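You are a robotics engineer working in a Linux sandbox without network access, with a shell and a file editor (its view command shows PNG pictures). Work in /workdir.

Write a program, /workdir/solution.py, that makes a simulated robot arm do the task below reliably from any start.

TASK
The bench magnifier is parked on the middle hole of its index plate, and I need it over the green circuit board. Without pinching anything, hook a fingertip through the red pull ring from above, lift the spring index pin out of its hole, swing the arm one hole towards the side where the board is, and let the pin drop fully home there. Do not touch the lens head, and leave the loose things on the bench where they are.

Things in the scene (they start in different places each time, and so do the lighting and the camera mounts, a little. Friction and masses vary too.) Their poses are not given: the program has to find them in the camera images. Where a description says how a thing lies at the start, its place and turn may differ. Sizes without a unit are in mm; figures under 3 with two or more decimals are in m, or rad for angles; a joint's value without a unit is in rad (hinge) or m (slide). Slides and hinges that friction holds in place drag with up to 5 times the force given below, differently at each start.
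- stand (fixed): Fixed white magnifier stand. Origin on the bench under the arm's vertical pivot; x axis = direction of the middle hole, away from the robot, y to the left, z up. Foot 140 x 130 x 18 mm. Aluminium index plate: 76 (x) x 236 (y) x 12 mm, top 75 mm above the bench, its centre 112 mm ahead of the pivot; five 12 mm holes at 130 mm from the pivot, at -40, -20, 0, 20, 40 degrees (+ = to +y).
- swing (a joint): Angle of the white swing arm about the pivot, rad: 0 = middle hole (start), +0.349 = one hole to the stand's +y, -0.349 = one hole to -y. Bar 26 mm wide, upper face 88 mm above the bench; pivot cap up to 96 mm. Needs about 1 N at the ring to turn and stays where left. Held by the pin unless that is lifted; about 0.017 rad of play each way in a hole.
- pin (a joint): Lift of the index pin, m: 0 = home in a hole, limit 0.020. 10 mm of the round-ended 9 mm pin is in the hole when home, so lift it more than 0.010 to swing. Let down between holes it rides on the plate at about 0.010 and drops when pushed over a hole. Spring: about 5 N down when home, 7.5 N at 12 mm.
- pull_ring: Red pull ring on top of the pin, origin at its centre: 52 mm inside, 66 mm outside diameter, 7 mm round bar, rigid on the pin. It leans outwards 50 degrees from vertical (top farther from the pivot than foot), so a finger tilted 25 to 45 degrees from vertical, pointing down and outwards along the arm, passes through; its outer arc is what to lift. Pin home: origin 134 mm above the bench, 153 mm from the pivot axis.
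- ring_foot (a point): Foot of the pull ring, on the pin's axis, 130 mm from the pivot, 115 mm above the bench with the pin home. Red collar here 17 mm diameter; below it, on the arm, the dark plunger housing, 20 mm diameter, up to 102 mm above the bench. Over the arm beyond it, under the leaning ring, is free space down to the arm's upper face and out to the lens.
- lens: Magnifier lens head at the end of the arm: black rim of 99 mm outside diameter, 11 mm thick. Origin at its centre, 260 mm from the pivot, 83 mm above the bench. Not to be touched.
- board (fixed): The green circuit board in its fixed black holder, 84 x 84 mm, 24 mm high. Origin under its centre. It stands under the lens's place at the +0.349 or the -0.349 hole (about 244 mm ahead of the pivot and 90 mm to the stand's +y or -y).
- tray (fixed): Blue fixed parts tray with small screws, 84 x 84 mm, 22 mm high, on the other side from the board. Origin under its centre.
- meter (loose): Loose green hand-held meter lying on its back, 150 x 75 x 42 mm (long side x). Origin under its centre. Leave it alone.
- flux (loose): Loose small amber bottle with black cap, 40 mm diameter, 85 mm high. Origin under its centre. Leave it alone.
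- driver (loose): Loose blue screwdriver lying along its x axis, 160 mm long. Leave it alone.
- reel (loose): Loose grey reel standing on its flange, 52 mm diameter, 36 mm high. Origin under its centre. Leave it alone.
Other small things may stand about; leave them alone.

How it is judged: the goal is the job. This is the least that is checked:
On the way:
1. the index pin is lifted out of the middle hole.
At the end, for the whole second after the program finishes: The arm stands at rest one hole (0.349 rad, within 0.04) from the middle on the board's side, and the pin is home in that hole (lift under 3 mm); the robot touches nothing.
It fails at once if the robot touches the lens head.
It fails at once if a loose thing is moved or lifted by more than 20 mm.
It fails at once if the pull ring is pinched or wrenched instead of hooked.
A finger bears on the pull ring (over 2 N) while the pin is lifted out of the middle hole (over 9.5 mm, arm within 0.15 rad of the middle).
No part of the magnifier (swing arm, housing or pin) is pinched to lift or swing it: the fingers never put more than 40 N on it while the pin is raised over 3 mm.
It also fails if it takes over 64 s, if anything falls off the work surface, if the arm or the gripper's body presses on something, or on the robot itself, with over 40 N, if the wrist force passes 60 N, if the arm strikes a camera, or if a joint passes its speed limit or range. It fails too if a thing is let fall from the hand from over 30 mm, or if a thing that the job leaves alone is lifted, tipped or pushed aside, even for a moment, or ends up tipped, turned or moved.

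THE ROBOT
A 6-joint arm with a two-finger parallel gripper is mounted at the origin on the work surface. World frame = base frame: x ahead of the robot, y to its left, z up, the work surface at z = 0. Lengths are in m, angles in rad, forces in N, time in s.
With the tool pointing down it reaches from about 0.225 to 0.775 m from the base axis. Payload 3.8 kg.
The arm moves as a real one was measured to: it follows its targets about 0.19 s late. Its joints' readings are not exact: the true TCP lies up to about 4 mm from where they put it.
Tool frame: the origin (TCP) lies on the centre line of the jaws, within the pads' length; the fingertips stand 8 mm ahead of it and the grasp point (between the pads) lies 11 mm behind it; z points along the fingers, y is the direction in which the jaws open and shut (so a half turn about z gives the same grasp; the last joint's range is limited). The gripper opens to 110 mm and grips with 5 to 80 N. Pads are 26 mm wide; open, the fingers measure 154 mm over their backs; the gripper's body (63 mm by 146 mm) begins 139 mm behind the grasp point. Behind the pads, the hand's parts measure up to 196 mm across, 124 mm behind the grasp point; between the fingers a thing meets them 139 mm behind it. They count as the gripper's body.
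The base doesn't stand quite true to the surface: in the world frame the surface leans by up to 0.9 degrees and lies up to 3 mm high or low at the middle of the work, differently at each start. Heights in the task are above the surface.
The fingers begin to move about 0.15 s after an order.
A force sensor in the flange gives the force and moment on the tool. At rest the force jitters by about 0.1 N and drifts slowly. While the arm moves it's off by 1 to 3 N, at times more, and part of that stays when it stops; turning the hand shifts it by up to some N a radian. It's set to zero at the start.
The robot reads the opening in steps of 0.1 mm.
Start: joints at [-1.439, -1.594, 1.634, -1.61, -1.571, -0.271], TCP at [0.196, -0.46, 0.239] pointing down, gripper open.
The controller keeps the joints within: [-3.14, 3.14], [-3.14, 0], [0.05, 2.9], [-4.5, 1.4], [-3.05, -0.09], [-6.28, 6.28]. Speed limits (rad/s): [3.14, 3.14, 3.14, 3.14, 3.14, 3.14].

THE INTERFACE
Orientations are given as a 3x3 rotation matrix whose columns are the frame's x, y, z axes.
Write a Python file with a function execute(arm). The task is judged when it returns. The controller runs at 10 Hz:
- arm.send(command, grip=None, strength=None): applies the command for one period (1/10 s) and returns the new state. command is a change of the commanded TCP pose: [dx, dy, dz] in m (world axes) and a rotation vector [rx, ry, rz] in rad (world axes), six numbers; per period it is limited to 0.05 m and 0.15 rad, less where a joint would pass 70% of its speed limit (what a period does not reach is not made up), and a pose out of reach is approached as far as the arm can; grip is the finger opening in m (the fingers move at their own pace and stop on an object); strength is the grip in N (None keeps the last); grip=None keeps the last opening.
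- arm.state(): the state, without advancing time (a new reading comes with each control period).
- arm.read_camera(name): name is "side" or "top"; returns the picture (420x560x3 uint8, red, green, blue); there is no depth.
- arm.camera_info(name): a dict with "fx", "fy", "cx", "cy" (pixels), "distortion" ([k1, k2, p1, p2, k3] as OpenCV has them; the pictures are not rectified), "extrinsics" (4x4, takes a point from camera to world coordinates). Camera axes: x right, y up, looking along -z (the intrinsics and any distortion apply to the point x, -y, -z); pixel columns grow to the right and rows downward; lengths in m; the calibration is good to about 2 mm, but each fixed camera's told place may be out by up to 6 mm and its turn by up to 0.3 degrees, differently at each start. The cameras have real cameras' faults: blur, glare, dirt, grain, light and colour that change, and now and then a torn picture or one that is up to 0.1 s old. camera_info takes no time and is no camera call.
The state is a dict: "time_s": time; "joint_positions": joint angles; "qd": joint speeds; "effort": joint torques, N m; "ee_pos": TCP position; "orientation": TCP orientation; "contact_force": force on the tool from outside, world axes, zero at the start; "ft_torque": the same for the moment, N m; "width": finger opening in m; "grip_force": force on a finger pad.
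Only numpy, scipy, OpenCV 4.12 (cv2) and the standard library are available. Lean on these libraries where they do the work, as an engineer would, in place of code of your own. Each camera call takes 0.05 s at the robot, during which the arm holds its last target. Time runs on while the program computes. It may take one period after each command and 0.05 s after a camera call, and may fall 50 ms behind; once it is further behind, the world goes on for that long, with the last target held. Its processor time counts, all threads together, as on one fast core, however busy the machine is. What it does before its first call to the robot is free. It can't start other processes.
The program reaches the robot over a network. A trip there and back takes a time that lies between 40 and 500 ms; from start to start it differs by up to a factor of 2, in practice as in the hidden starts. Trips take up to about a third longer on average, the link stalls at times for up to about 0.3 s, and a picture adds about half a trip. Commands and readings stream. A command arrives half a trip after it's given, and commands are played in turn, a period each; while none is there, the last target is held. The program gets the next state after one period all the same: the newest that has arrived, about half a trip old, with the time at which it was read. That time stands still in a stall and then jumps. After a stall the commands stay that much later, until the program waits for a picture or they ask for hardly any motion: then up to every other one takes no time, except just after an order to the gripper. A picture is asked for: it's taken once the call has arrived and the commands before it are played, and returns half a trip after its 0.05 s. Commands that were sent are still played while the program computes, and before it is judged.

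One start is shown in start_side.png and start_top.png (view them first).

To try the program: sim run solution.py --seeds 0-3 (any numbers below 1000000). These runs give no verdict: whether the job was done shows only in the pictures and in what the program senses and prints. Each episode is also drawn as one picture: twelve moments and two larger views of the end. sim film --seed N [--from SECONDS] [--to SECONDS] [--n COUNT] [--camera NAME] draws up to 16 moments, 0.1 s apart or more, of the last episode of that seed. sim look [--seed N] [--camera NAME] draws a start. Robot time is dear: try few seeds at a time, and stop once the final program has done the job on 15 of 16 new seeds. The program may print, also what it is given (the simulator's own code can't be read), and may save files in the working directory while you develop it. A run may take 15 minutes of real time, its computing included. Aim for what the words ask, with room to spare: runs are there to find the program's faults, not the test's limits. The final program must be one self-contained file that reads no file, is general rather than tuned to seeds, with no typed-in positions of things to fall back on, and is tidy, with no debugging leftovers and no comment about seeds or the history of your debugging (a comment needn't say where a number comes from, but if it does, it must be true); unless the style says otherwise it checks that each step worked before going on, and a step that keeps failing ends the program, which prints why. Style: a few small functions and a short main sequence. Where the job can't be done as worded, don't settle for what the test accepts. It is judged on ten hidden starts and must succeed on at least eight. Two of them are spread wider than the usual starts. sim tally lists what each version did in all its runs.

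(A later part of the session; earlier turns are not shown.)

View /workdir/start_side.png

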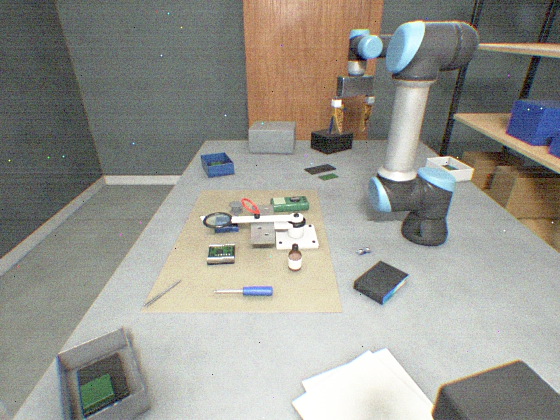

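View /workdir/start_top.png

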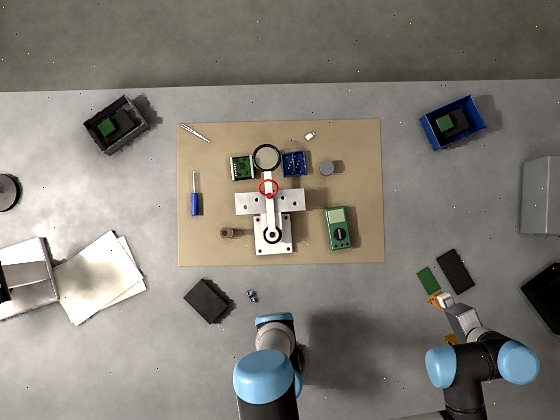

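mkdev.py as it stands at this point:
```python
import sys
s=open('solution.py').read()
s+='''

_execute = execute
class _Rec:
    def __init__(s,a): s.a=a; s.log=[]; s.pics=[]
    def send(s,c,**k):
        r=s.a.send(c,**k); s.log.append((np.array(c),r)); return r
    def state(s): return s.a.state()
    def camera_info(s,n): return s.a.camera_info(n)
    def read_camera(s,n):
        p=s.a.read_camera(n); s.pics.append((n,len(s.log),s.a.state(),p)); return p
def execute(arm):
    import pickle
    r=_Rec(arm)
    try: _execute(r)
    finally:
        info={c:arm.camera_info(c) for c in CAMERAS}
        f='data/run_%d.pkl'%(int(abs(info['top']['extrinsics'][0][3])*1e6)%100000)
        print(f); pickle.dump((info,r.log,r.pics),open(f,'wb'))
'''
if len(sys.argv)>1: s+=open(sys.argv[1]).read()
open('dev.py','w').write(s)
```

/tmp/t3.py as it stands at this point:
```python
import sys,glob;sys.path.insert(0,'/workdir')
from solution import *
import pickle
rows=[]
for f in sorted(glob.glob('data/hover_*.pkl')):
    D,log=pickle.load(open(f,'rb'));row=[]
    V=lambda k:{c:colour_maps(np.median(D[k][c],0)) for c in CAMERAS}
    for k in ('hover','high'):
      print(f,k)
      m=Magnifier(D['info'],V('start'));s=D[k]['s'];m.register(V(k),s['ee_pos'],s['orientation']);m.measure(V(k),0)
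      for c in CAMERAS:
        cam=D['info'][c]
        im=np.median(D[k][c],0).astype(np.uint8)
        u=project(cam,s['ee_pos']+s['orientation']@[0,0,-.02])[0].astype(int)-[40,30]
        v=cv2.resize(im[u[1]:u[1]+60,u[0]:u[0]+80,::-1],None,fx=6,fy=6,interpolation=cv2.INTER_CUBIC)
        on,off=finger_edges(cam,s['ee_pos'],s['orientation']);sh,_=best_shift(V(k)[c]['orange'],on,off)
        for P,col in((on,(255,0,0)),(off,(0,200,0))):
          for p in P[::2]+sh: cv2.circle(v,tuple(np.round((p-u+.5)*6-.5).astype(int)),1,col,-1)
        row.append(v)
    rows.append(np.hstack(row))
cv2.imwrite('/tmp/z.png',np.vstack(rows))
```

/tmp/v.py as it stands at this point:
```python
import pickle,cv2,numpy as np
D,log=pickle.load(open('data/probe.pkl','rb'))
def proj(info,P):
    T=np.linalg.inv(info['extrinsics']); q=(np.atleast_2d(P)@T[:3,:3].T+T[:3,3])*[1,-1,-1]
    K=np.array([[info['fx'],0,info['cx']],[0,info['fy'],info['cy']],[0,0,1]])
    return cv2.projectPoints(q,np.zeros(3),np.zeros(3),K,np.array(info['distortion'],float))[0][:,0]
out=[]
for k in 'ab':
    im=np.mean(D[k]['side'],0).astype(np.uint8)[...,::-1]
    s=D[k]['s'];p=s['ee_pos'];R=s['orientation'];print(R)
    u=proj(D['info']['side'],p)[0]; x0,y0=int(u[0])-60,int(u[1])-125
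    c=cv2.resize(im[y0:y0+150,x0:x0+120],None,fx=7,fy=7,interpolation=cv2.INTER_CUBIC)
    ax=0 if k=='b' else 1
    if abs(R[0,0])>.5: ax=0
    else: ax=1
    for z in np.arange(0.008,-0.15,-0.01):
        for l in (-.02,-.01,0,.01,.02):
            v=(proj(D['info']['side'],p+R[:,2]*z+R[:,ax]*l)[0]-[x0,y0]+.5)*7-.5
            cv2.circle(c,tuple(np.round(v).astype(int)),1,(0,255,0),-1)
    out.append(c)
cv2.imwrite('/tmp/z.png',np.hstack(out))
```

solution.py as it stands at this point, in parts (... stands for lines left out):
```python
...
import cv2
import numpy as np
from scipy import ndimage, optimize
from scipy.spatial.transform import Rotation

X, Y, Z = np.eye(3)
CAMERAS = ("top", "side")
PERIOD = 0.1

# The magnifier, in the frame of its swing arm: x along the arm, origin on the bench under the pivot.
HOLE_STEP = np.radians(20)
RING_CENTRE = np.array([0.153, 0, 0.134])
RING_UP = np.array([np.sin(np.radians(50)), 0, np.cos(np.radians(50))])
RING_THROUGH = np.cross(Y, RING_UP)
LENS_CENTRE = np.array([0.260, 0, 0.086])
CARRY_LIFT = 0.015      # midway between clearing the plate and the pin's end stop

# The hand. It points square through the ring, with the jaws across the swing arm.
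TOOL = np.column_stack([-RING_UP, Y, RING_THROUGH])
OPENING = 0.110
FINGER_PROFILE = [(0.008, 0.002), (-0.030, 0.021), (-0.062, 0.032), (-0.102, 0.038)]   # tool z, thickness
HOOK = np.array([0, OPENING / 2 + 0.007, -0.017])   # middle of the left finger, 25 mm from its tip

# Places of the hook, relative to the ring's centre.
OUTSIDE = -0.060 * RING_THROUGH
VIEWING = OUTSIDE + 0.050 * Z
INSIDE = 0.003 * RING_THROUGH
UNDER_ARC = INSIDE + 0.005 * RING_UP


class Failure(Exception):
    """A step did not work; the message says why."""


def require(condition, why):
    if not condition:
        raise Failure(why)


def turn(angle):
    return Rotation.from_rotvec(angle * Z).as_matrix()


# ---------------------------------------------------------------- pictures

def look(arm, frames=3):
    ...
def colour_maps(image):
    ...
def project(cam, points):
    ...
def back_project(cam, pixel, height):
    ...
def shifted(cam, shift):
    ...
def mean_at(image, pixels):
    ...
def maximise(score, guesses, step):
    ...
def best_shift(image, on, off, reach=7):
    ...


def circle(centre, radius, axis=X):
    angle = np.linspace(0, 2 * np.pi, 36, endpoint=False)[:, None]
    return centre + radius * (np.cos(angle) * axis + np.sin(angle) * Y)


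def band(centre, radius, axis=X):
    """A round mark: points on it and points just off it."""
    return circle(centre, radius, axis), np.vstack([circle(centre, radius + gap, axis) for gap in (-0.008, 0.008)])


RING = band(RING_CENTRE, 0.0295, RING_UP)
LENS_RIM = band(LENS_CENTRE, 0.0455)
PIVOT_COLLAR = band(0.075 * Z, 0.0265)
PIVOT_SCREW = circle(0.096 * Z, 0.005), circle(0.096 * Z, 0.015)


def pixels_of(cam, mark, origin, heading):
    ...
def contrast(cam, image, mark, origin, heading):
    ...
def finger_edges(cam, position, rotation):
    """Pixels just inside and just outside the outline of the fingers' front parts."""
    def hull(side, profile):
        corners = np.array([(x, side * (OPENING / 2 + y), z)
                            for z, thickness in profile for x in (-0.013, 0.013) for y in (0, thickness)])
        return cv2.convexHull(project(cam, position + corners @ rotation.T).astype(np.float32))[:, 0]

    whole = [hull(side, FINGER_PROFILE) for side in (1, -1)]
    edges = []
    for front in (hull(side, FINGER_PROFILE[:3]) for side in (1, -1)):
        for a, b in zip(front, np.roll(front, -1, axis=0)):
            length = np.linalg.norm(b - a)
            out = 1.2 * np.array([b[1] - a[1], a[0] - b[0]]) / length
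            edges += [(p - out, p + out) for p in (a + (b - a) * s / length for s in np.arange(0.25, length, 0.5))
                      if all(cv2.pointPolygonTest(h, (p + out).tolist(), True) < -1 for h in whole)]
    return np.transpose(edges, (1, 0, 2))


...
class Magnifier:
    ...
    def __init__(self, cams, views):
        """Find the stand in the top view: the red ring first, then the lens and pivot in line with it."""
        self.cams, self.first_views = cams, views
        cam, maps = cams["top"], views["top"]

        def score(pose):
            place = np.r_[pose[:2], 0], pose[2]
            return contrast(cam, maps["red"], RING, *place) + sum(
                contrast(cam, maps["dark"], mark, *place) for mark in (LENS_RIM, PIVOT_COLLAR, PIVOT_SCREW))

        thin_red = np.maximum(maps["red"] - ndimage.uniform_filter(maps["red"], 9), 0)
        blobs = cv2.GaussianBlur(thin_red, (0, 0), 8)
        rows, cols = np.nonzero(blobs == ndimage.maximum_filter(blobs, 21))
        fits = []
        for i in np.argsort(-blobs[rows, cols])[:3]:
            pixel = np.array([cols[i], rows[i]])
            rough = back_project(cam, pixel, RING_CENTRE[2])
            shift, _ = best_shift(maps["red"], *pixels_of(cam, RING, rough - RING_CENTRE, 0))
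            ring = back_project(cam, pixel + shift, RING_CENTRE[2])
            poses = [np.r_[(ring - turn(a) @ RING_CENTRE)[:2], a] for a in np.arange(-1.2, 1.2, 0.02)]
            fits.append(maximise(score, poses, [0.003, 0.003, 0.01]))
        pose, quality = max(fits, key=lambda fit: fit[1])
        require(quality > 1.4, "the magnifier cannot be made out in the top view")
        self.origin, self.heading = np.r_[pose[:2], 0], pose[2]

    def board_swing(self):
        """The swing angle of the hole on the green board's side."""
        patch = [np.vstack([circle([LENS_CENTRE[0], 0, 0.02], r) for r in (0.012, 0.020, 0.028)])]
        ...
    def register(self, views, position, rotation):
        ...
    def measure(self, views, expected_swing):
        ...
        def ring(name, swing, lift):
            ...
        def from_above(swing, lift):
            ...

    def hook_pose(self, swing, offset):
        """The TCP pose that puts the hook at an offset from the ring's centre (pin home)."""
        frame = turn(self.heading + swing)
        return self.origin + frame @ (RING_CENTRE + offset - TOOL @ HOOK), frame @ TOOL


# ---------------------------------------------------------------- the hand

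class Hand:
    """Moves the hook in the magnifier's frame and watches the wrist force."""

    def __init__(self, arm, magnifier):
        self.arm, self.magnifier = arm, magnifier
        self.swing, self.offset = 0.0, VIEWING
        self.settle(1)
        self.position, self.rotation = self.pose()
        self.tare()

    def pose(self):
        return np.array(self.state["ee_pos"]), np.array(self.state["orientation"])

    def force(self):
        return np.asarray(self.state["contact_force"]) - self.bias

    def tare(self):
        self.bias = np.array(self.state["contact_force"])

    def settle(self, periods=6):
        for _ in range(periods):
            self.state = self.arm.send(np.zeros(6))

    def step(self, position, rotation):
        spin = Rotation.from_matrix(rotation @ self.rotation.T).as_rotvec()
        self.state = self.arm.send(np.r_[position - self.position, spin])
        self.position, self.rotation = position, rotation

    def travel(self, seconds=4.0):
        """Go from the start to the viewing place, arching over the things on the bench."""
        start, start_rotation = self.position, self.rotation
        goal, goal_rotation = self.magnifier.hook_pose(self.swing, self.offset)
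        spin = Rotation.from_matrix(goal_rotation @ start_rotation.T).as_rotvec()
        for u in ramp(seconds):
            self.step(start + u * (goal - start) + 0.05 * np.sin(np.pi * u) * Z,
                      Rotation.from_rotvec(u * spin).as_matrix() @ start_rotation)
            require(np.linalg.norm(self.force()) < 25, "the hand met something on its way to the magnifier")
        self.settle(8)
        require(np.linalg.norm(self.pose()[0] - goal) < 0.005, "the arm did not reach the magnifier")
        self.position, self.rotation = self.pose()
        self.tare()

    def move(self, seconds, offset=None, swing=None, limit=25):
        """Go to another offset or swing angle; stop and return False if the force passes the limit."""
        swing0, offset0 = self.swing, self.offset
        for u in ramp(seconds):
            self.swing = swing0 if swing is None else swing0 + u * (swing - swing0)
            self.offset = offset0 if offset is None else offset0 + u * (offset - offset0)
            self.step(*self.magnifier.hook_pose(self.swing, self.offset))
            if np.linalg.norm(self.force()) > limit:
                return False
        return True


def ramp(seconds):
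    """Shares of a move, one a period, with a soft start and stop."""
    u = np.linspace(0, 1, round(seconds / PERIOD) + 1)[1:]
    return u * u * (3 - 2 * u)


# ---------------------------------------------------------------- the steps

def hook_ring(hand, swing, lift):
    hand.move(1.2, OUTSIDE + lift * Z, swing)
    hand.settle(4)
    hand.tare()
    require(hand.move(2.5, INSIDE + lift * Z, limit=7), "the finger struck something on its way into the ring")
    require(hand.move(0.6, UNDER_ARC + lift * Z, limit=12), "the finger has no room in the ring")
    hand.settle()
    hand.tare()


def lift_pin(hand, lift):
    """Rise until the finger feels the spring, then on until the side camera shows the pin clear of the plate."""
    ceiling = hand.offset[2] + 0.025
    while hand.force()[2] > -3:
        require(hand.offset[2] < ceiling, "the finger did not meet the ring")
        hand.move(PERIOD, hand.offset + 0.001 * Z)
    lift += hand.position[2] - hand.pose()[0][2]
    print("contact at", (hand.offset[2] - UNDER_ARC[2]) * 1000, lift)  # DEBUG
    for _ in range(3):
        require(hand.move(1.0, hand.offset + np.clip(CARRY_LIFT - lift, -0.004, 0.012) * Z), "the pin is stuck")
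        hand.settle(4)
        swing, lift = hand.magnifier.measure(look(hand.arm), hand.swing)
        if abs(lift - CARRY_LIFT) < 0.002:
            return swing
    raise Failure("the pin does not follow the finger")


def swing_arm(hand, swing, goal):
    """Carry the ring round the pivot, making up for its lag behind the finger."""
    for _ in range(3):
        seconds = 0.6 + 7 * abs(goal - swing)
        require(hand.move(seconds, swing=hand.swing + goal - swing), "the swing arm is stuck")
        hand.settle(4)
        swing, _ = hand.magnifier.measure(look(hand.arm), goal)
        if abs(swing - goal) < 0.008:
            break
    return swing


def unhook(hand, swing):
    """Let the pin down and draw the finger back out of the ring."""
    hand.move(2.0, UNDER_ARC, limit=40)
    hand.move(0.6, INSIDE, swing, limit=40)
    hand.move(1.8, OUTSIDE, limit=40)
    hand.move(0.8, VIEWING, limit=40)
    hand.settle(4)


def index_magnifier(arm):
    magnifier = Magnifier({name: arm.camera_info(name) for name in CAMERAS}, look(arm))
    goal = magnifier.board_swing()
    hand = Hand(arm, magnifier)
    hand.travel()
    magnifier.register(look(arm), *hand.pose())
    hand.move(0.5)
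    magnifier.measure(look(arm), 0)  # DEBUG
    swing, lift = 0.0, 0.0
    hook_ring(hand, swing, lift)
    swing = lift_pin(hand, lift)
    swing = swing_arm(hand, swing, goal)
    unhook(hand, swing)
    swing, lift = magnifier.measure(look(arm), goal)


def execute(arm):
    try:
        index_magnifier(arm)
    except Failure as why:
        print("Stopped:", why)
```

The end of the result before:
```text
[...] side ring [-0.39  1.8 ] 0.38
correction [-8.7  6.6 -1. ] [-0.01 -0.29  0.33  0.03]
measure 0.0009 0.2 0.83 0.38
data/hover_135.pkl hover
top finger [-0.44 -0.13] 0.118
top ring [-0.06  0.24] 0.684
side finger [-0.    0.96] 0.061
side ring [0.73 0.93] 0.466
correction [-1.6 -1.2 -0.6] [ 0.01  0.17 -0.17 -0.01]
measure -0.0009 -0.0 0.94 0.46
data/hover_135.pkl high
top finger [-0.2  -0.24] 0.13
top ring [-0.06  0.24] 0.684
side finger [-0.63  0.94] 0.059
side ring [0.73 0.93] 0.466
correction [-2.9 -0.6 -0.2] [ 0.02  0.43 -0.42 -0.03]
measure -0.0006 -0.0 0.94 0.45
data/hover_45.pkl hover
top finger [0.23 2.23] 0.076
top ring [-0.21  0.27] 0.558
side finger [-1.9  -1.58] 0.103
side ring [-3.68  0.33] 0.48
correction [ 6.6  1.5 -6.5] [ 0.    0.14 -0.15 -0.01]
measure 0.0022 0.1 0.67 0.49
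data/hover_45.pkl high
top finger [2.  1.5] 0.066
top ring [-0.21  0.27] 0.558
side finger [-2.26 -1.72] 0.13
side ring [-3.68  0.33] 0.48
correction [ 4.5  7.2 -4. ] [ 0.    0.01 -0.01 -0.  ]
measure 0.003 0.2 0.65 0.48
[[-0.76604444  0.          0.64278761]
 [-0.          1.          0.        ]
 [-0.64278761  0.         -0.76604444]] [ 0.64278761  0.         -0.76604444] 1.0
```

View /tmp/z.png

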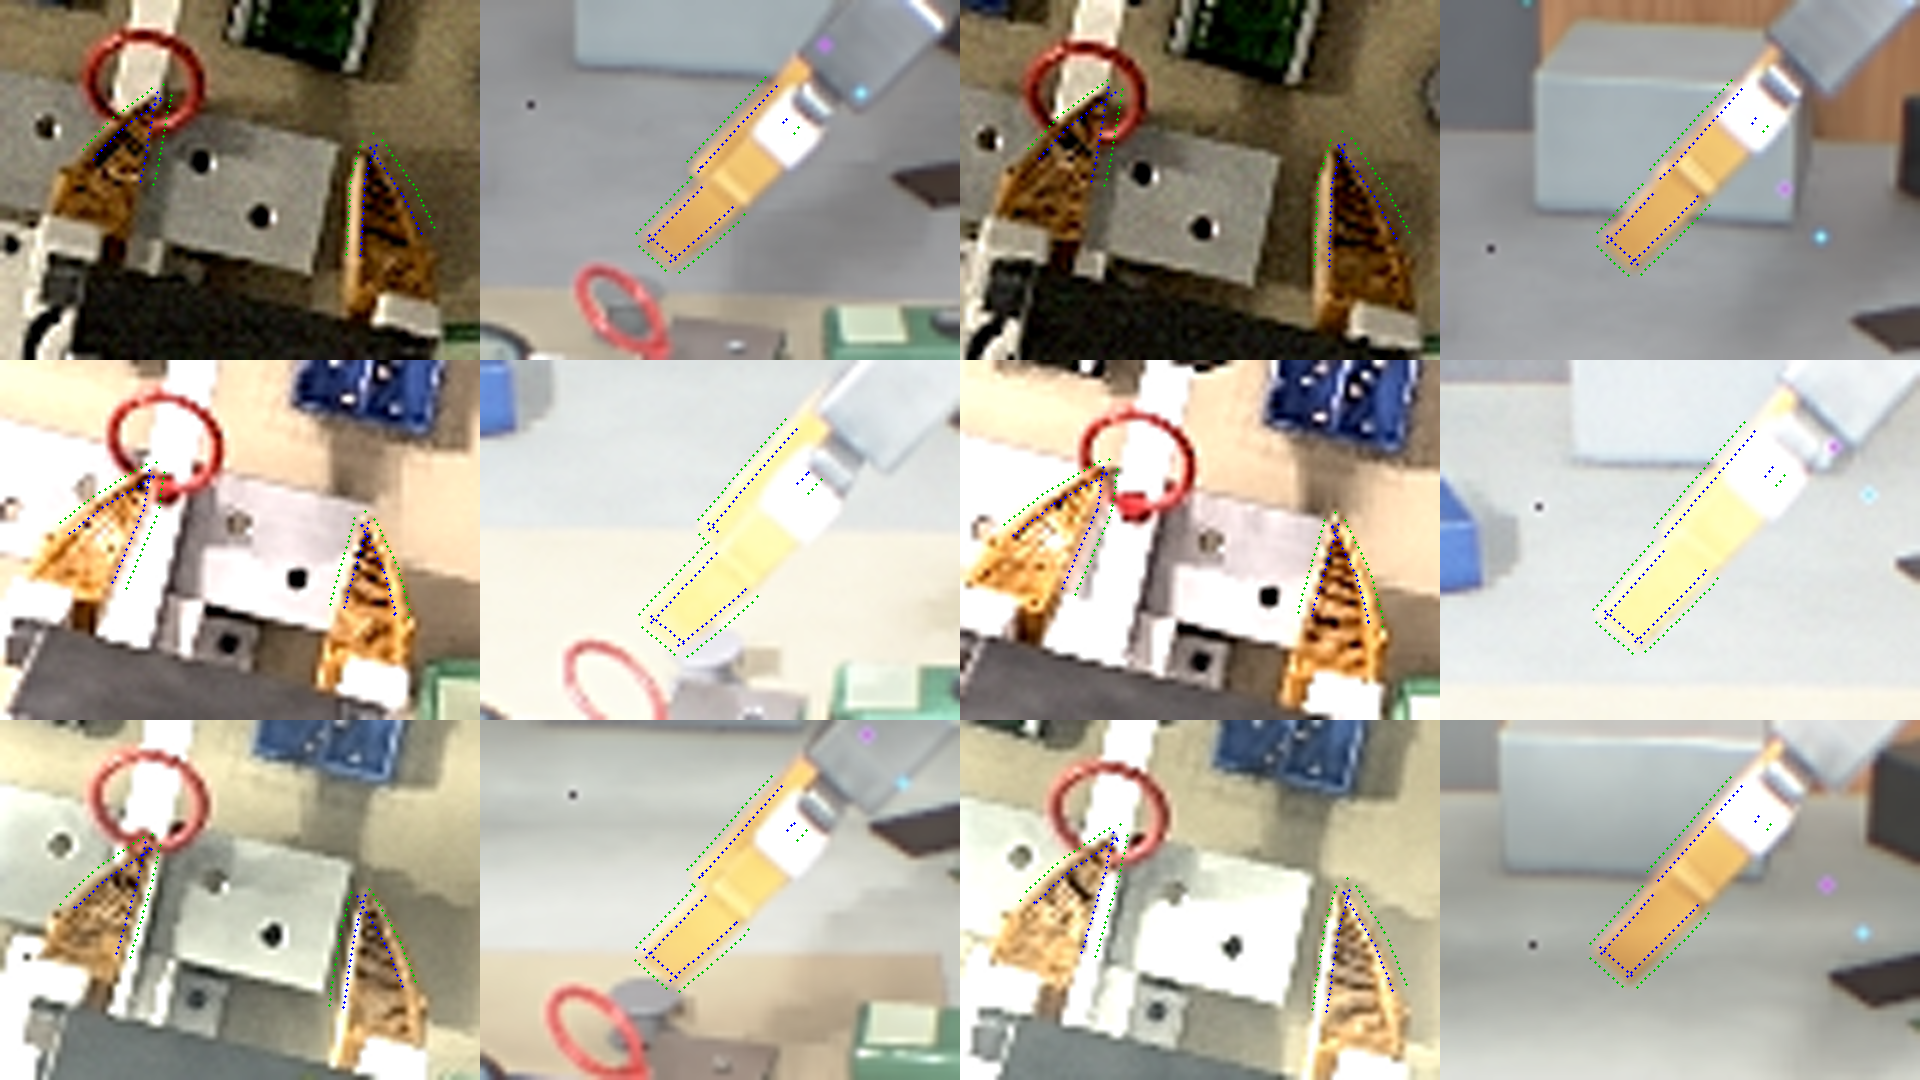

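```bash
cd /workdir; cat > /tmp/t4.py <<'E'
import sys,glob;sys.path.insert(0,'/workdir')
from solution import *
import pickle
PROF=FINGER_PROFILE+[(-.135,.043)]
def fe(cam, position, rotation,nopad,n,gap):
    def hull(side, profile):
        corners = np.array([(x, side * (OPENING / 2 + y), z)
                            for z, thickness in profile for x in (-0.013, 0.013) for y in (0, thickness) if not(nopad and x>0 and y==0)])
        return cv2.convexHull(project(cam, position + corners @ rotation.T).astype(np.float32))[:, 0]
    whole = [hull(side, PROF) for side in (1, -1)]
    edges = []
    for front in (hull(side, PROF[:n]) for side in (1, -1)):
        for a, b in zip(front, np.roll(front, -1, axis=0)):
            length = np.linalg.norm(b - a)
            out = gap * np.array([b[1] - a[1], a[0] - b[0]]) / length
            edges += [(p - out, p + out) for p in (a + (b - a) * s / length for s in np.arange(0.25, length, 0.5))
                      if all(cv2.pointPolygonTest(h, (p + out).tolist(), True) < -gap*.8 for h in whole)]
    return np.transpose(edges, (1, 0, 2))
for c in CAMERAS:
 for mp in ('norm','lin','mid'):
  for nopad,n,gap in((0,3,1.2),(1,3,1.2),(0,4,1.2),(1,4,1.2),(0,4,2),(1,4,2)):
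    print(c,mp,nopad,n,gap,end='  ')
    for f in sorted(glob.glob('data/hover_*.pkl')):
      D,log=pickle.load(open(f,'rb'))
      for k in ('hover','high'):
        s=D[k]['s'];r,g,b=cv2.split(cv2.GaussianBlur(np.median(D[k][c],0).astype(np.float32),(0,0),.7))
        o=np.minimum(r,1.5*g)-b;t=r+g+b
        im={'norm':o/(t+40),'lin':o/400,'mid':o/(t/2+200)}[mp]
        sh,q=best_shift(im,*fe(D['info'][c],s['ee_pos'],s['orientation'],nopad,n,gap));print('%5.1f %5.1f (%.2f)'%(*sh,q),end=' ')
      print('|',end='')
    print()
E
python3 /tmp/t4.py
```

```text
top norm 0 3 1.2    2.2  -3.2 (0.09)   2.0  -2.9 (0.09) | -0.4  -0.1 (0.12)  -0.2  -0.2 (0.13) |  0.2   2.2 (0.08)   2.0   1.5 (0.07) |
top norm 1 3 1.2    1.5  -3.0 (0.10)   1.5  -2.9 (0.11) | -0.2   0.0 (0.12)   0.2  -0.5 (0.13) |  1.4   1.6 (0.09)   1.6   2.0 (0.08) |
top norm 0 4 1.2    2.0  -3.4 (0.10)   1.9  -3.2 (0.10) | -0.6  -0.2 (0.12)  -0.1  -0.5 (0.13) |  1.5   1.2 (0.08)   2.1   1.1 (0.07) |
top norm 1 4 1.2    1.5  -3.2 (0.12)   1.5  -3.1 (0.12) |  0.8  -1.1 (0.12)   0.9  -1.2 (0.14) |  1.5   1.5 (0.09)   1.8   1.5 (0.09) |
top norm 0 4 2    1.4  -3.9 (0.13)   1.7  -3.6 (0.13) | -0.3  -1.0 (0.17)  -0.1  -1.0 (0.18) |  1.0   1.3 (0.12)   1.2   1.8 (0.10) |
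top norm 1 4 2    1.4  -3.7 (0.14)   1.3  -3.4 (0.14) | -0.1  -0.9 (0.17)   0.1  -0.9 (0.17) |  0.9   1.4 (0.12)   1.2   2.0 (0.11) |
top lin 0 3 1.2   -0.3   4.6 (0.06)  -0.5   5.6 (0.05) | -0.0  -1.1 (0.13)   0.0  -1.1 (0.14) |  1.2   1.1 (0.08)   1.6   1.3 (0.08) |
top lin 1 3 1.2   -1.0   5.3 (0.05)  -0.9   5.2 (0.05) |  0.4  -0.8 (0.12)   0.3  -1.1 (0.14) |  1.3   1.2 (0.07)   1.6   1.5 (0.09) |
top lin 0 4 1.2    0.8  -4.2 (0.07)   1.0  -4.2 (0.05) |  0.1  -1.4 (0.15)   0.1  -1.2 (0.15) |  1.3   0.7 (0.09)   1.8   0.8 (0.09) |
top lin 1 4 1.2    0.6  -4.4 (0.05)   0.7  -4.2 (0.04) |  0.5  -1.3 (0.15)   0.3  -1.2 (0.15) |  1.3   1.0 (0.09)   1.7   1.1 (0.11) |
top lin 0 4 2    0.7  -5.0 (0.08)   0.9  -4.9 (0.06) | -0.0  -1.5 (0.20)  -0.0  -1.4 (0.20) |  1.2   0.4 (0.12)   1.4   1.2 (0.13) |
top lin 1 4 2    0.4  -4.8 (0.06)  -1.1   5.7 (0.05) |  0.3  -1.1 (0.19)   0.3  -1.2 (0.19) |  1.1   0.6 (0.11)   1.2   1.7 (0.13) |
top mid 0 3 1.2    1.4  -3.6 (0.06)   1.4  -3.4 (0.06) | -0.2  -0.5 (0.13)  -0.1  -0.6 (0.14) |  1.2   1.3 (0.08)   1.8   1.5 (0.08) |
top mid 1 3 1.2    1.1  -3.6 (0.06)   1.3  -3.4 (0.06) |  0.1  -0.4 (0.12)   0.3  -0.7 (0.14) |  1.3   1.5 (0.08)   1.6   1.7 (0.09) |
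top mid 0 4 1.2    1.3  -3.8 (0.07)   1.4  -3.6 (0.07) | -0.1  -0.8 (0.13)  -0.1  -0.7 (0.15) |  1.4   1.0 (0.09)   1.9   1.0 (0.08) |
top mid 1 4 1.2    1.1  -3.8 (0.07)   1.2  -3.6 (0.07) |  0.6  -1.2 (0.14)   0.7  -1.2 (0.15) |  1.4   1.2 (0.10)   1.7   1.4 (0.10) |
top mid 0 4 2    1.0  -4.5 (0.10)   1.3  -4.3 (0.09) | -0.1  -1.2 (0.19)  -0.0  -1.2 (0.20) |  1.1   0.8 (0.12)   1.3   1.5 (0.12) |
top mid 1 4 2    0.5  -4.2 (0.08)   0.9  -4.2 (0.07) |  0.0  -1.0 (0.19)   0.1  -1.0 (0.19) |  1.0   1.2 (0.12)   1.2   1.8 (0.12) |
side norm 0 3 1.2   -2.2   0.5 (0.15)  -2.3   0.7 (0.15) |  0.0   1.0 (0.06)  -0.6   1.0 (0.06) | -1.9  -1.6 (0.11)  -2.3  -1.7 (0.13) |
side norm 1 3 1.2   -2.2   0.6 (0.15)  -2.3   0.7 (0.14) | -0.0   1.0 (0.06)  -0.6   0.9 (0.06) | -1.9  -1.6 (0.11)  -2.3  -1.7 (0.13) |
side norm 0 4 1.2   -2.4   0.8 (0.14)  -2.4   0.8 (0.13) | -0.3   1.1 (0.06)  -0.8   1.1 (0.06) | -2.1  -1.5 (0.10)  -2.4  -1.7 (0.12) |
side norm 1 4 1.2   -2.4   0.8 (0.13)  -2.4   0.7 (0.12) | -0.4   1.1 (0.05)  -0.6   1.0 (0.05) | -2.1  -1.5 (0.09)  -2.3  -1.8 (0.11) |
side norm 0 4 2   -2.6   0.8 (0.18)  -2.6   0.9 (0.17) | -0.5   1.2 (0.08)  -0.9   1.2 (0.07) | -2.3  -1.5 (0.13)  -2.6  -1.5 (0.15) |
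side norm 1 4 2   -2.6   0.7 (0.17)  -2.5   0.7 (0.16) | -0.5   1.2 (0.07)  -0.7   1.0 (0.07) | -2.3  -1.6 (0.12)  -2.4  -1.7 (0.14) |
side lin 0 3 1.2   -2.2   0.5 (0.21)  -2.3   0.7 (0.20) | -0.1   1.0 (0.12)  -0.7   1.0 (0.11) | -2.0  -1.6 (0.17)  -2.3  -1.8 (0.18) |
side lin 1 3 1.2   -2.2   0.5 (0.21)  -2.3   0.6 (0.20) | -0.1   1.0 (0.12)  -0.7   1.0 (0.11) | -2.0  -1.6 (0.17)  -2.3  -1.8 (0.18) |
side lin 0 4 1.2   -2.4   0.8 (0.19)  -2.4   0.7 (0.18) | -0.4   1.2 (0.10)  -0.8   1.1 (0.10) | -2.1  -1.5 (0.16)  -2.5  -1.7 (0.17) |
side lin 1 4 1.2   -2.4   0.8 (0.18)  -2.4   0.6 (0.17) | -0.5   1.1 (0.10)  -0.7   1.0 (0.10) | -2.3  -1.3 (0.15)  -2.4  -1.8 (0.15) |
side lin 0 4 2   -2.6   0.7 (0.25)  -2.6   0.9 (0.23) | -0.5   1.2 (0.14)  -0.9   1.2 (0.14) | -2.3  -1.5 (0.20)  -2.6  -1.5 (0.21) |
side lin 1 4 2   -2.6   0.7 (0.24)  -2.5   0.7 (0.22) | -0.6   1.1 (0.13)  -0.7   1.0 (0.13) | -2.3  -1.6 (0.19)  -2.4  -1.8 (0.20) |
side mid 0 3 1.2   -2.2   0.5 (0.18)  -2.3   0.7 (0.18) | -0.0   1.0 (0.09)  -0.6   1.0 (0.08) | -1.9  -1.6 (0.14)  -2.3  -1.7 (0.16) |
side mid 1 3 1.2   -2.2   0.5 (0.18)  -2.3   0.7 (0.18) | -0.0   1.0 (0.09)  -0.6   0.9 (0.08) | -1.9  -1.6 (0.14)  -2.3  -1.8 (0.16) |
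side mid 0 4 1.2   -2.4   0.8 (0.17)  -2.4   0.7 (0.16) | -0.4   1.1 (0.07)  -0.8   1.1 (0.07) | -2.1  -1.5 (0.12)  -2.4  -1.7 (0.14) |
side mid 1 4 1.2   -2.4   0.8 (0.16)  -2.4   0.7 (0.15) | -0.4   1.1 (0.07)  -0.7   1.0 (0.07) | -2.1  -1.5 (0.12)  -2.4  -1.8 (0.13) |
side mid 0 4 2   -2.6   0.8 (0.22)  -2.6   0.9 (0.20) | -0.5   1.2 (0.10)  -0.9   1.2 (0.10) | -2.3  -1.5 (0.16)  -2.6  -1.5 (0.19) |
side mid 1 4 2   -2.6   0.7 (0.21)  -2.5   0.7 (0.19) | -0.5   1.2 (0.10)  -0.7   1.0 (0.09) | -2.3  -1.6 (0.15)  -2.4  -1.8 (0.17) |
```

```bash
cd /workdir; python3 - <<'E'
s=open('solution.py').read()
s=s.replace("(-0.102, 0.038)]   # tool z, thickness","(-0.135, 0.043)]   # tool z, thickness")
s=s.replace('''        corners = np.array([(x, side * (OPENING / 2 + y), z)
                            for z, thickness in profile for x in (-0.013, 0.013) for y in (0, thickness)])''','''        corners = np.array([(x, side * (OPENING / 2 + y), z) for z, thickness in profile
                            for x, y in ((-0.013, 0), (-0.013, thickness), (0.013, thickness))])''')
s=s.replace('''outline of the fingers' front parts."""''','''outline of the fingers' front parts, less their pale pads."""''')
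s=s.replace("out = 1.2 *","out = 1.4 *")
open('solution.py','w').write(s)
E
python3 mkdev.py; sim run dev.py --seeds 0
cat > /tmp/plot.py <<'E'
import sys,pickle,numpy as np,cv2
sys.path.insert(0,'/workdir')
from solution import *
info,log,pics=pickle.load(open(sys.argv[1],'rb'))
t=np.array([l[1]['time_s'] for l in log]);F=np.array([l[1]['contact_force'] for l in log]);P=np.array([l[1]['ee_pos'] for l in log]);R=np.array([l[1]['orientation'] for l in log])
W=np.array([l[1]['width'] for l in log])
ty=R[:,:,1];rad=np.cross(ty,Z)
Fl=np.c_[(F*rad).sum(1),(F*ty).sum(1),F[:,2]]
img=np.full((500,1800,3),255,np.uint8);sx=1800/t[-1]
for v in range(-20,21,5): cv2.line(img,(0,250-v*12),(1800,250-v*12),(220,)*3);cv2.putText(img,str(v),(0,250-v*12),0,.4,(0,0,0))
for v in range(0,int(t[-1]),2): cv2.putText(img,str(v),(int(v*sx),495),0,.4,(0,0,0))
for y,c in((Fl[:,0],(0,0,255)),(Fl[:,1],(0,160,0)),(Fl[:,2],(255,0,0)),((P[:,2]-P[len(P)//4:,2].min())*500,(0,0,0)),((W-W[0])*1000,(200,0,200))):
    cv2.polylines(img,[np.c_[t*sx,250-y*12].astype(np.int32)],False,c)
groups={}
for n,i,s,p in pics: groups.setdefault(i,{}).setdefault(n,[]).append(p);groups[i]['s']=s
keys=sorted(groups)[1:][-6:];rows=[]
s=groups[keys[min(2,len(keys)-1)]]['s'];c0=s['ee_pos']+s['orientation']@HOOK
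for c in CAMERAS:
    u=project(info[c],c0)[0].astype(int)-[37,40];row=[]
    for k in keys:
        if c in groups[k]: row.append(cv2.resize(np.median(groups[k][c],0).astype(np.uint8)[u[1]:u[1]+75,u[0]:u[0]+75,::-1],(300,300),interpolation=cv2.INTER_CUBIC))
    row=np.hstack(row);rows.append(np.pad(row,((0,0),(0,1800-row.shape[1]),(0,0))))
cv2.imwrite('/tmp/z.png',np.vstack([img]+rows))
E
python3 /tmp/plot.py $(ls -t data/run_*.pkl | head -1)
```

View /tmp/z.png

```text
seed 0: ran (35.68 s, 0.59 s of it while the program computed)
  peaks (forces smoothed over 0.04 s; joint_speed as a share of its limit): {'wrist_N': 8.83, 'joint_speed': 0.17}
  printed:
    top finger [ 1.08 -2.14] 0.116
    top ring [-0.06 -0.01] 0.552
    side finger [0.06 0.61] 0.154
    side ring [1.66 0.97] 0.46
    correction [-6.5  3.7  0.5] [-0.01 -0.11  0.12  0.01]
    measure -0.0005 -0.0 0.9 0.47
    contact at 19.00000000000001 0.003557554507576416
    measure -0.001 12.8 0.79 0.4
    measure -0.0007 15.0 0.81 0.37
    measure -0.3482 13.3 0.72 0.44
    measure -0.3477 -0.2 0.83 0.53
    data/run_51292.pkl
seed 0 drawn, picture: /workdir/pics/film_5_0.png
1 run
```

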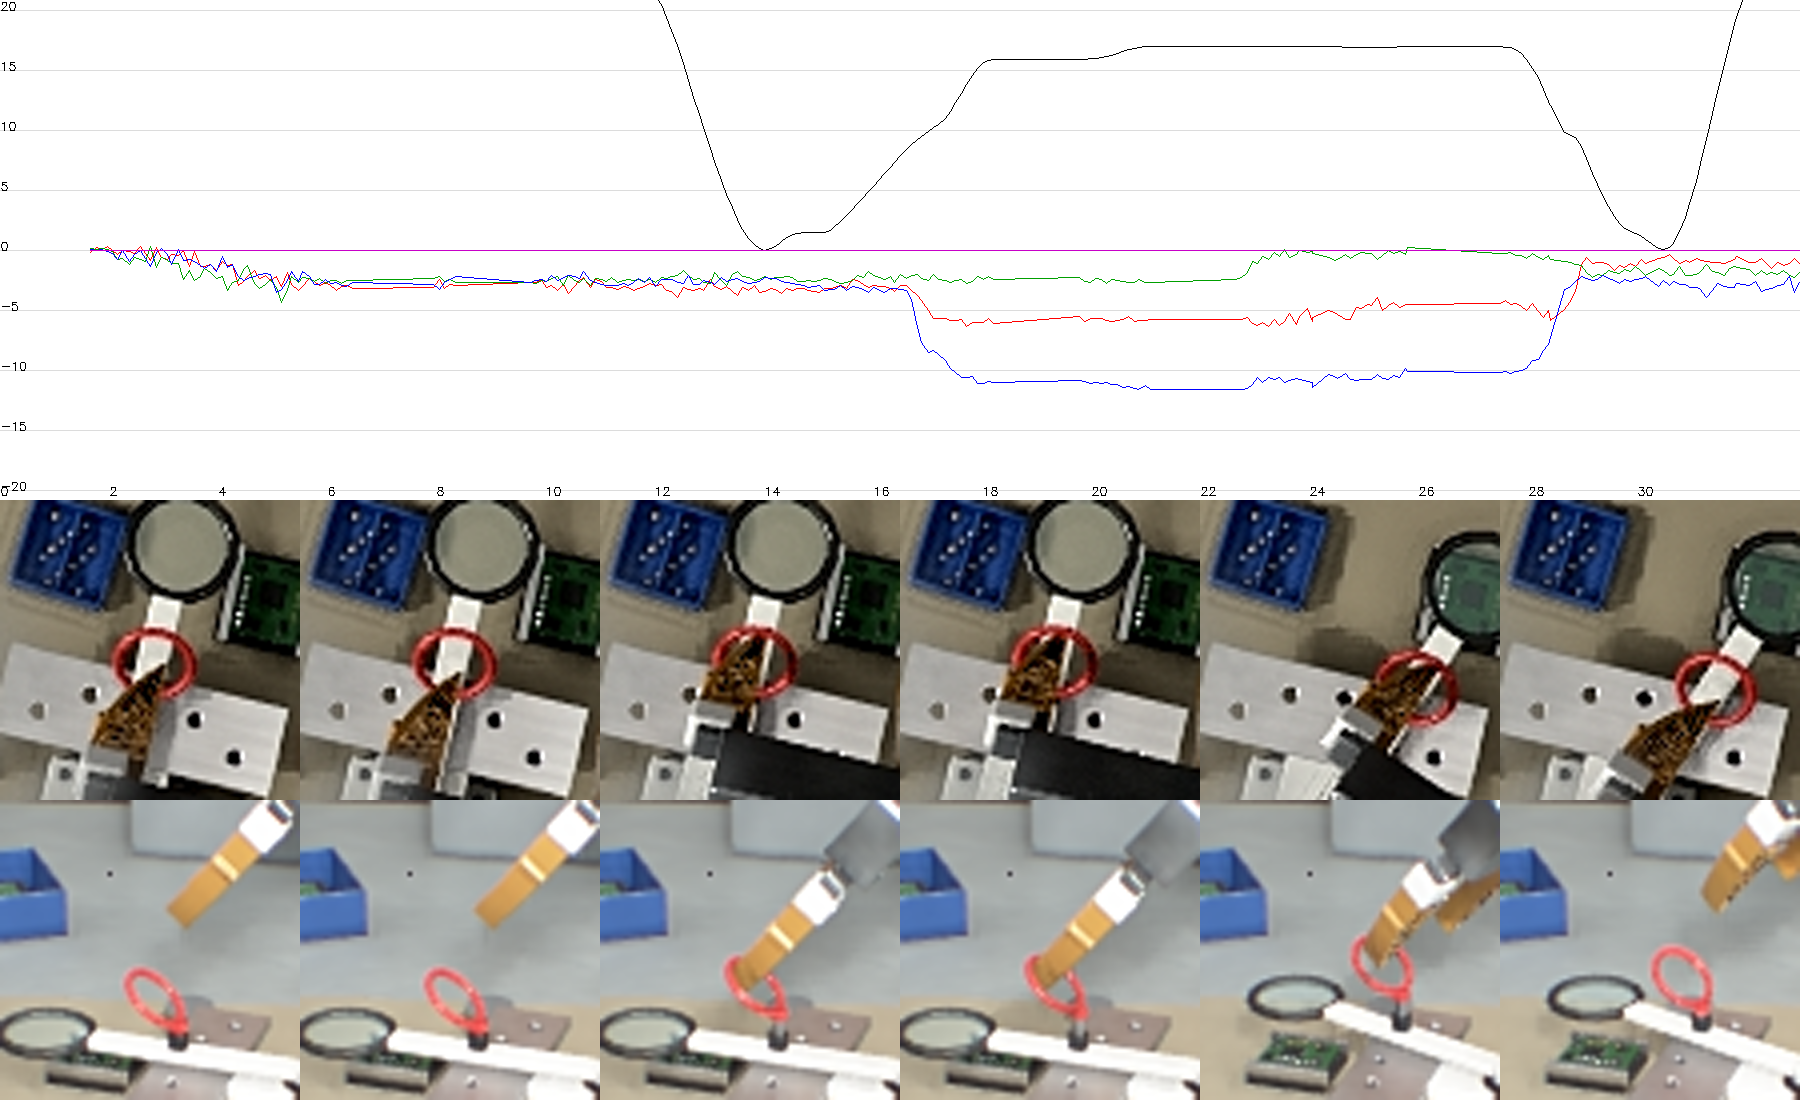

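```bash
cd /workdir; python3 - <<'E'
import pickle,numpy as np
info,log,pics=pickle.load(open('data/run_51292.pkl','rb'))
C=np.cumsum([l[0][:3] for l in log],0)+log[0][1]['ee_pos'];P=np.array([l[1]['ee_pos'] for l in log])
print((np.linalg.norm(C-P,axis=1)*1000).round(1)[35:])
s=open('solution.py').read()
s=s.replace('''OUTSIDE = -0.060 * RING_THROUGH
VIEWING = OUTSIDE + 0.050 * Z
INSIDE = 0.003 * RING_THROUGH
UNDER_ARC = INSIDE + 0.005 * RING_UP
''','''OUTSIDE = -0.055 * RING_THROUGH
VIEWING = OUTSIDE + 0.055 * Z
INSIDE = 0.010 * RING_THROUGH + 0.005 * RING_UP
''')
s=s.replace('''PERIOD = 0.1
''','''PERIOD = 0.1
TRIES = 3
LATEST_RETRY = 40.0     # s; a later attempt might not end in time
''')
s=s.replace('''def turn(angle):''','''def keep_trying(step):
    for _ in range(TRIES - 1):
        try:
            return step()
        except Failure as why:
            print("Trying again:", why)
    return step()


def turn(angle):''')
s=s.replace('''def band(centre, radius, axis=X):
    """A round mark: points on it and points just off it."""
    return circle(centre, radius, axis), np.vstack([circle(centre, radius + gap, axis) for gap in (-0.008, 0.008)])


RING = band(RING_CENTRE, 0.0295, RING_UP)
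''','''def band(centre, radius, axis=X, normal=0):
    """A round mark: points on it and points just off it. With a normal it also shows when seen edge-on."""
    off = [circle(centre + up * normal, radius + out, axis) for out in (-0.008, 0.008) for up in (-0.006, 0.006)]
    return circle(centre, radius, axis), np.vstack(off)


RING = band(RING_CENTRE, 0.0295, RING_UP, RING_THROUGH)
''')
s=s.replace('''        self.origin, self.heading = np.r_[pose[:2], 0], pose[2]

    def board_swing(self):''','''        self.origin, self.heading = np.r_[pose[:2], 0], pose[2]
        print("stand", pose.round(3), round(quality, 2))  # DEBUG
        self.goal = self.board_swing()

    def board_swing(self):''')
a=s.index('# ---------------------------------------------------------------- the hand')
s=s[:a]+'''# ---------------------------------------------------------------- the hand

def ramp(seconds):
    """Shares of a move, one a period, with a soft start and stop."""
    u = np.linspace(0, 1, round(seconds / PERIOD) + 1)[1:]
    return u * u * (3 - 2 * u)


class Hand:
    """Moves the hook in the magnifier's frame and watches the wrist force."""

    def __init__(self, arm, magnifier):
        self.arm, self.magnifier, self.state = arm, magnifier, arm.state()
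        self.position, self.rotation = np.array(self.state["ee_pos"]), np.array(self.state["orientation"])
        self.swing, self.offset = 0.0, VIEWING
        self.tare()

    def tare(self):
        self.bias = np.array(self.state["contact_force"])

    def force(self):
        return self.state["contact_force"] - self.bias

    def lag(self):
        return self.position - self.state["ee_pos"]

    def step(self, position, rotation):
        spin = Rotation.from_matrix(rotation @ self.rotation.T).as_rotvec()
        self.state = self.arm.send(np.r_[position - self.position, spin])
        self.position, self.rotation = position, rotation

    def settle(self):
        for period in range(20):
            self.step(self.position, self.rotation)
            if period >= 2 and np.linalg.norm(self.lag()) < 0.0005:
                return
        require(np.linalg.norm(self.lag()) < 0.002, "the robot does not reach its target")

    def travel(self, seconds):
        """Go from the start to the viewing place, arching over the things on the bench."""
        start, start_rotation = self.position, self.rotation
        goal, goal_rotation = self.magnifier.hook_pose(self.swing, self.offset)
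        spin = Rotation.from_matrix(goal_rotation @ start_rotation.T).as_rotvec()
        for u in ramp(seconds):
            self.step(start + u * (goal - start) + 0.05 * np.sin(np.pi * u) * Z,
                      Rotation.from_rotvec(u * spin).as_matrix() @ start_rotation)
            require(np.linalg.norm(self.force()) < 25, "the hand met something on its way to the magnifier")
        self.settle()

    def move(self, seconds, doing, offset=None, swing=None, limit=25):
        """Go to another offset or swing angle, giving up if the force passes the limit."""
        swing0, offset0 = self.swing, self.offset
        for u in ramp(seconds):
            self.swing = swing0 if swing is None else swing0 + u * (swing - swing0)
            self.offset = offset0 if offset is None else offset0 + u * (offset - offset0)
            self.step(*self.magnifier.hook_pose(self.swing, self.offset))
            require(np.linalg.norm(self.force()) < limit, f"too much force while {doing}")

    def observe(self):
        """Come to rest, then measure the arm's swing angle and the pin's lift."""
        self.settle()
        return keep_trying(lambda: self.magnifier.measure(look(self.arm), self.swing))


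# ---------------------------------------------------------------- the steps

def hook_ring(hand, swing, lift):
    hand.move(1.0, "lining up with the ring", OUTSIDE + lift * Z, swing)
    hand.settle()
    hand.tare()
    hand.move(2.5, "entering the ring", INSIDE + lift * Z, limit=8)
    hand.settle()
    hand.tare()


def lift_pin(hand, lift):
    """Rise until the finger feels the spring, then on until the cameras show the pin well clear of the plate."""
    ceiling = hand.offset[2] + 0.028
    while hand.force()[2] > -2.5:
        require(hand.offset[2] < ceiling, "the finger did not meet the ring")
        hand.move(PERIOD, "feeling for the ring", hand.offset + 0.001 * Z)
    print("contact at", round((hand.offset[2] - INSIDE[2] - hand.lag()[2]) * 1000, 1))  # DEBUG
    lift += hand.lag()[2] - GIVE
    for _ in range(TRIES):
        hand.move(1.0, "lifting the pin", hand.offset + np.clip(CARRY_LIFT - lift, -0.005, 0.014) * Z)
        swing, lift = hand.observe()
        if abs(lift - CARRY_LIFT) < 0.002:
            return swing
    raise Failure("the pin does not follow the finger")


def swing_arm(hand, swing, goal):
    """Carry the ring round the pivot, making up for its lag behind the finger."""
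    for _ in range(TRIES):
        hand.move(0.6 + 6 * abs(goal - swing), "swinging the arm", swing=hand.swing + goal - swing)
        swing, _ = hand.observe()
        require(abs(swing - hand.swing) < 0.1, "the arm does not follow the finger")
        if abs(swing - goal) < 0.008:
            return
    raise Failure("the arm does not line up with the hole")


def carry_to_hole(hand, swing, lift, goal):
    """One attempt. Whatever happens, the pin is let down and the finger is drawn back out."""
    try:
        hook_ring(hand, swing, lift)
        try:
            swing_arm(hand, lift_pin(hand, lift), goal)
        finally:
            hand.move(2.2, "letting the pin down", INSIDE, limit=np.inf)
    except Failure as why:
        print("Attempt broken off:", why)
    hand.move(1.6, "leaving the ring", OUTSIDE)
    hand.move(0.8, "clearing the ring", VIEWING)


def index_magnifier(arm):
    cams = {name: arm.camera_info(name) for name in CAMERAS}
    magnifier = keep_trying(lambda: Magnifier(cams, look(arm)))
    hand = Hand(arm, magnifier)
    hand.travel(3.5)
    keep_trying(lambda: magnifier.register(look(arm), hand.position, hand.rotation))

    swing, lift = 0.0, 0.0
    while abs(swing - magnifier.goal) > 0.025 or lift > 0.003:
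        require(arm.state()["time_s"] < LATEST_RETRY,
                f"no time for another attempt; the arm is at {swing:+.3f} rad, the pin {lift * 1000:.0f} mm up")
        carry_to_hole(hand, swing, lift, magnifier.goal)
        swing, lift = hand.observe()
    print(f"Done: the arm is at {swing:+.3f} rad, over the board, and the pin is home ({lift * 1000:+.1f} mm).")


def execute(arm):
    try:
        index_magnifier(arm)
    except Failure as why:
        print("Stopped:", why)
'''
s=s.replace('''HOOK = np.array''','''GIVE = 0.002            # how far the finger rises under the spring's load without taking the ring along
HOOK = np.array''')
open('solution.py','w').write(s)
E
python3 /tmp/t3.py; python3 mkdev.py; sim run dev.py --seeds 1,9,14,23
```

```text
[33.2 29.1 26.4 20.1 16.3  9.9  5.2  2.5  0.9  0.3  0.1  0.   0.   0.
  7.5  7.1  4.2  1.9  0.6  1.   3.7  7.3 11.4 14.7 17.  18.  18.7 16.9
 15.5 13.9  8.6  4.7  2.   0.8  0.3  0.4  1.2  2.4  3.9  5.3  6.4  7.7
  8.6  9.4 10.1 10.9 11.3 11.3 11.4 11.4 11.2 11.8 10.4 10.3  9.   8.
  7.   5.8  4.6  2.9  1.6  1.5  2.4  3.1  3.3  2.5  1.4  0.7  0.2  0.1
  0.   0.   1.   2.   2.7  3.1  3.2  3.2  3.1  3.1  3.1  3.2  3.3  3.2
  3.2  3.1  3.3  3.2  3.1  3.3  3.6  3.4  3.5  4.1  5.1  5.7  6.2  6.4
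  6.1  5.5  4.3  3.2  2.4  2.   1.9  1.8  2.   2.2  2.4  2.5  2.6  2.7
  2.7  2.6  2.3  2.1  2.   1.9  1.9  1.9  1.9  2.3  3.1  4.   4.9  5.6
  6.2  6.9  7.9  8.6  8.5 10.   9.1  9.5 12.1 15.2 10.7 12.6 14.7 13.8
 13.5 12.9 12.1 11.2 10.6  9.4  8.1  6.4  4.9  3.5  2.5  2.4  2.4  1.8
  1.3  1.   1.6  2.4  3.4  4.1  4.7  5.2  5.6  7.3  9.7  7.4  9.1 10.6
 10.9 10.3  9.   7.7  6.1  4.5  3.5  3.6  4.2  4.7  4.6  3.9  3.8  5.6
  8.  11.8 15.6 19.3 21.9 24.2 26.4 26.6 27.6 26.7 25.1 23.6 20.2 17.4
 13.4 13.7 18.7 18.8 26.2 34.1 40.  42.  36.4 27.4 18.7 11.5  5.1]
data/hover_-36.pkl hover
stand [ 0.427 -0.036 -0.212] 4.56
top finger [ 1.58 -3.16] 0.105
top ring [-0.06  0.17] 0.474
side finger [-2.17  0.5 ] 0.169
side ring [-0.37  1.8 ] 0.401
correction [-9.   5.1 -2.7] [-0.01 -0.5   0.56  0.06]
measure -0.0002 0.1 0.82 0.4
data/hover_-36.pkl high
stand [ 0.427 -0.036 -0.212] 4.56
top finger [ 1.41 -2.97] 0.115
top ring [-0.06  0.17] 0.474
side finger [-2.27  0.65] 0.161
side ring [-0.37  1.8 ] 0.401
correction [-8.8  4.6 -2.3] [-0.01 -0.38  0.43  0.04]
measure 0.0009 0.2 0.81 0.4
data/hover_135.pkl hover
stand [ 0.431  0.135 -0.209] 3.23
top finger [-0.18 -0.14] 0.133
top ring [-0.14  0.21] 0.627
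side finger [-0.    0.92] 0.072
side ring [0.73 0.93] 0.392
correction [-1.7 -0.2 -0.1] [ 0.01  0.18 -0.18 -0.01]
measure -0.0016 -0.2 0.89 0.39
data/hover_135.pkl high
stand [ 0.431  0.135 -0.209] 3.23
top finger [-0.02 -0.41] 0.148
top ring [-0.14  0.21] 0.627
side finger [-0.6   0.92] 0.067
side ring [0.73 0.93] 0.392
correction [-3.2  0.2  0.2] [ 0.01  0.34 -0.33 -0.03]
measure -0.0016 -0.1 0.89 0.38
data/hover_45.pkl hover
stand [ 0.414  0.045 -0.24 ] 2.47
top finger [1.14 1.75] 0.097
top ring [-0.27  0.34] 0.513
side finger [-1.81 -1.69] 0.119
side ring [-3.69  0.33] 0.459
correction [ 5.7  4.7 -5.3] [-0.   -0.15  0.15  0.01]
measure 0.0018 0.0 0.63 0.47
data/hover_45.pkl high
stand [ 0.414  0.045 -0.24 ] 2.47
top finger [1.5 2. ] 0.088
top ring [-0.27  0.34] 0.513
side finger [-2.29 -1.67] 0.147
side ring [-3.69  0.33] 0.459
correction [ 5.2  5.8 -4.5] [ 0.01  0.22 -0.22 -0.02]
measure 0.0021 0.0 0.61 0.45
seed 1: ran (37.22 s, 0.53 s of it while the program computed)
  peaks (forces smoothed over 0.04 s; joint_speed as a share of its limit): {'wrist_N': 9.31, 'joint_speed': 0.18}
  printed:
    stand [ 0.452 -0.006  0.232] 3.33
    top finger [-1.59  1.9 ] 0.154
    top ring [ 0.01 -0.28] 0.472
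    side finger [ 0.27 -0.61] 0.13
    side ring [-1.36 -0.55] 0.295
    correction [ 6.7 -5.2 -2.9] [ 0.01  0.19 -0.2  -0.02]
    contact at 9.8
    measure 0.0018 14.0 0.58 0.23
    measure -0.3402 12.9 0.52 0.23
    measure -0.3511 12.5 0.53 0.22
    measure -0.3508 -1.5 0.58 0.25
    Done: the arm is at -0.351 rad, over the board, and the pin is home (-1.5 mm).
    data/run_50164.pkl
seed 9: ran (30.03 s, 0.44 s of it while the program computed)
  peaks (forces smoothed over 0.04 s; joint_speed as a share of its limit): {'wrist_N': 9.63, 'joint_speed': 0.15}
  printed:
    stand [ 0.418 -0.106  0.129] 3.43
    top finger [ 0.16 -2.1 ] 0.128
    top ring [-0.36 -0.06] 0.539
    side finger [-1.25  2.26] 0.146
    side ring [0.4 3.1] 0.278
    correction [-6.3  1.7 -2.2] [-0.   -0.02  0.02  0.  ]
    contact at 12.4
    measure -0.0045 14.6 0.66 0.23
    measure 0.3492 12.8 0.58 0.38
    measure 0.3495 -1.2 0.62 0.37
    Done: the arm is at +0.350 rad, over the board, and the pin is home (-1.2 mm).
    data/run_57423.pkl
seed 14: ran (31.5 s, 0.53 s of it while the program computed)
  peaks (forces smoothed over 0.04 s; joint_speed as a share of its limit): {'wrist_N': 9.26, 'joint_speed': 0.2}
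  printed:
    stand [0.454 0.038 0.173] 4.1
    top finger [-0.54  0.7 ] 0.145
    top ring [-0.36 -0.  ] 0.565
    side finger [-0.71 -0.86] 0.145
    side ring [-1.67 -0.58] 0.377
    correction [ 2.8 -0.4 -1.3] [-0.01 -0.12  0.12  0.01]
    contact at 10.0
    measure -0.0032 13.5 0.67 0.3
    measure 0.3416 13.1 0.64 0.29
    measure 0.3418 -0.5 0.73 0.34
    Done: the arm is at +0.342 rad, over the board, and the pin is home (-0.5 mm).
    data/run_55303.pkl
seed 23: ran (38.92 s, 0.59 s of it while the program computed)
  peaks (forces smoothed over 0.04 s; joint_speed as a share of its limit): {'wrist_N': 9.35, 'joint_speed': 0.18}
  printed:
    stand [ 0.418 -0.056 -0.198] 3.6
    top finger [ 2.72 -1.81] 0.112
    top ring [-0.42  0.15] 0.436
    side finger [-0.4  -0.86] 0.162
    side ring [-0.2   0.06] 0.334
    correction [-4.4 10.3  1.1] [-0.02 -0.71  0.78  0.05]
    contact at 18.5
    measure -0.0035 13.0 0.59 0.27
    measure -0.0037 15.6 0.58 0.28
    measure -0.3505 14.6 0.51 0.29
    measure -0.3506 0.4 0.63 0.37
    Done: the arm is at -0.351 rad, over the board, and the pin is home (+0.4 mm).
    data/run_49037.pkl
seed 1 drawn, picture: /workdir/pics/film_9_1.png
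seed 9 drawn, picture: /workdir/pics/film_9_9.png
seed 14 drawn, picture: /workdir/pics/film_9_14.png
seed 23 drawn, picture: /workdir/pics/film_9_23.png
4 run
```

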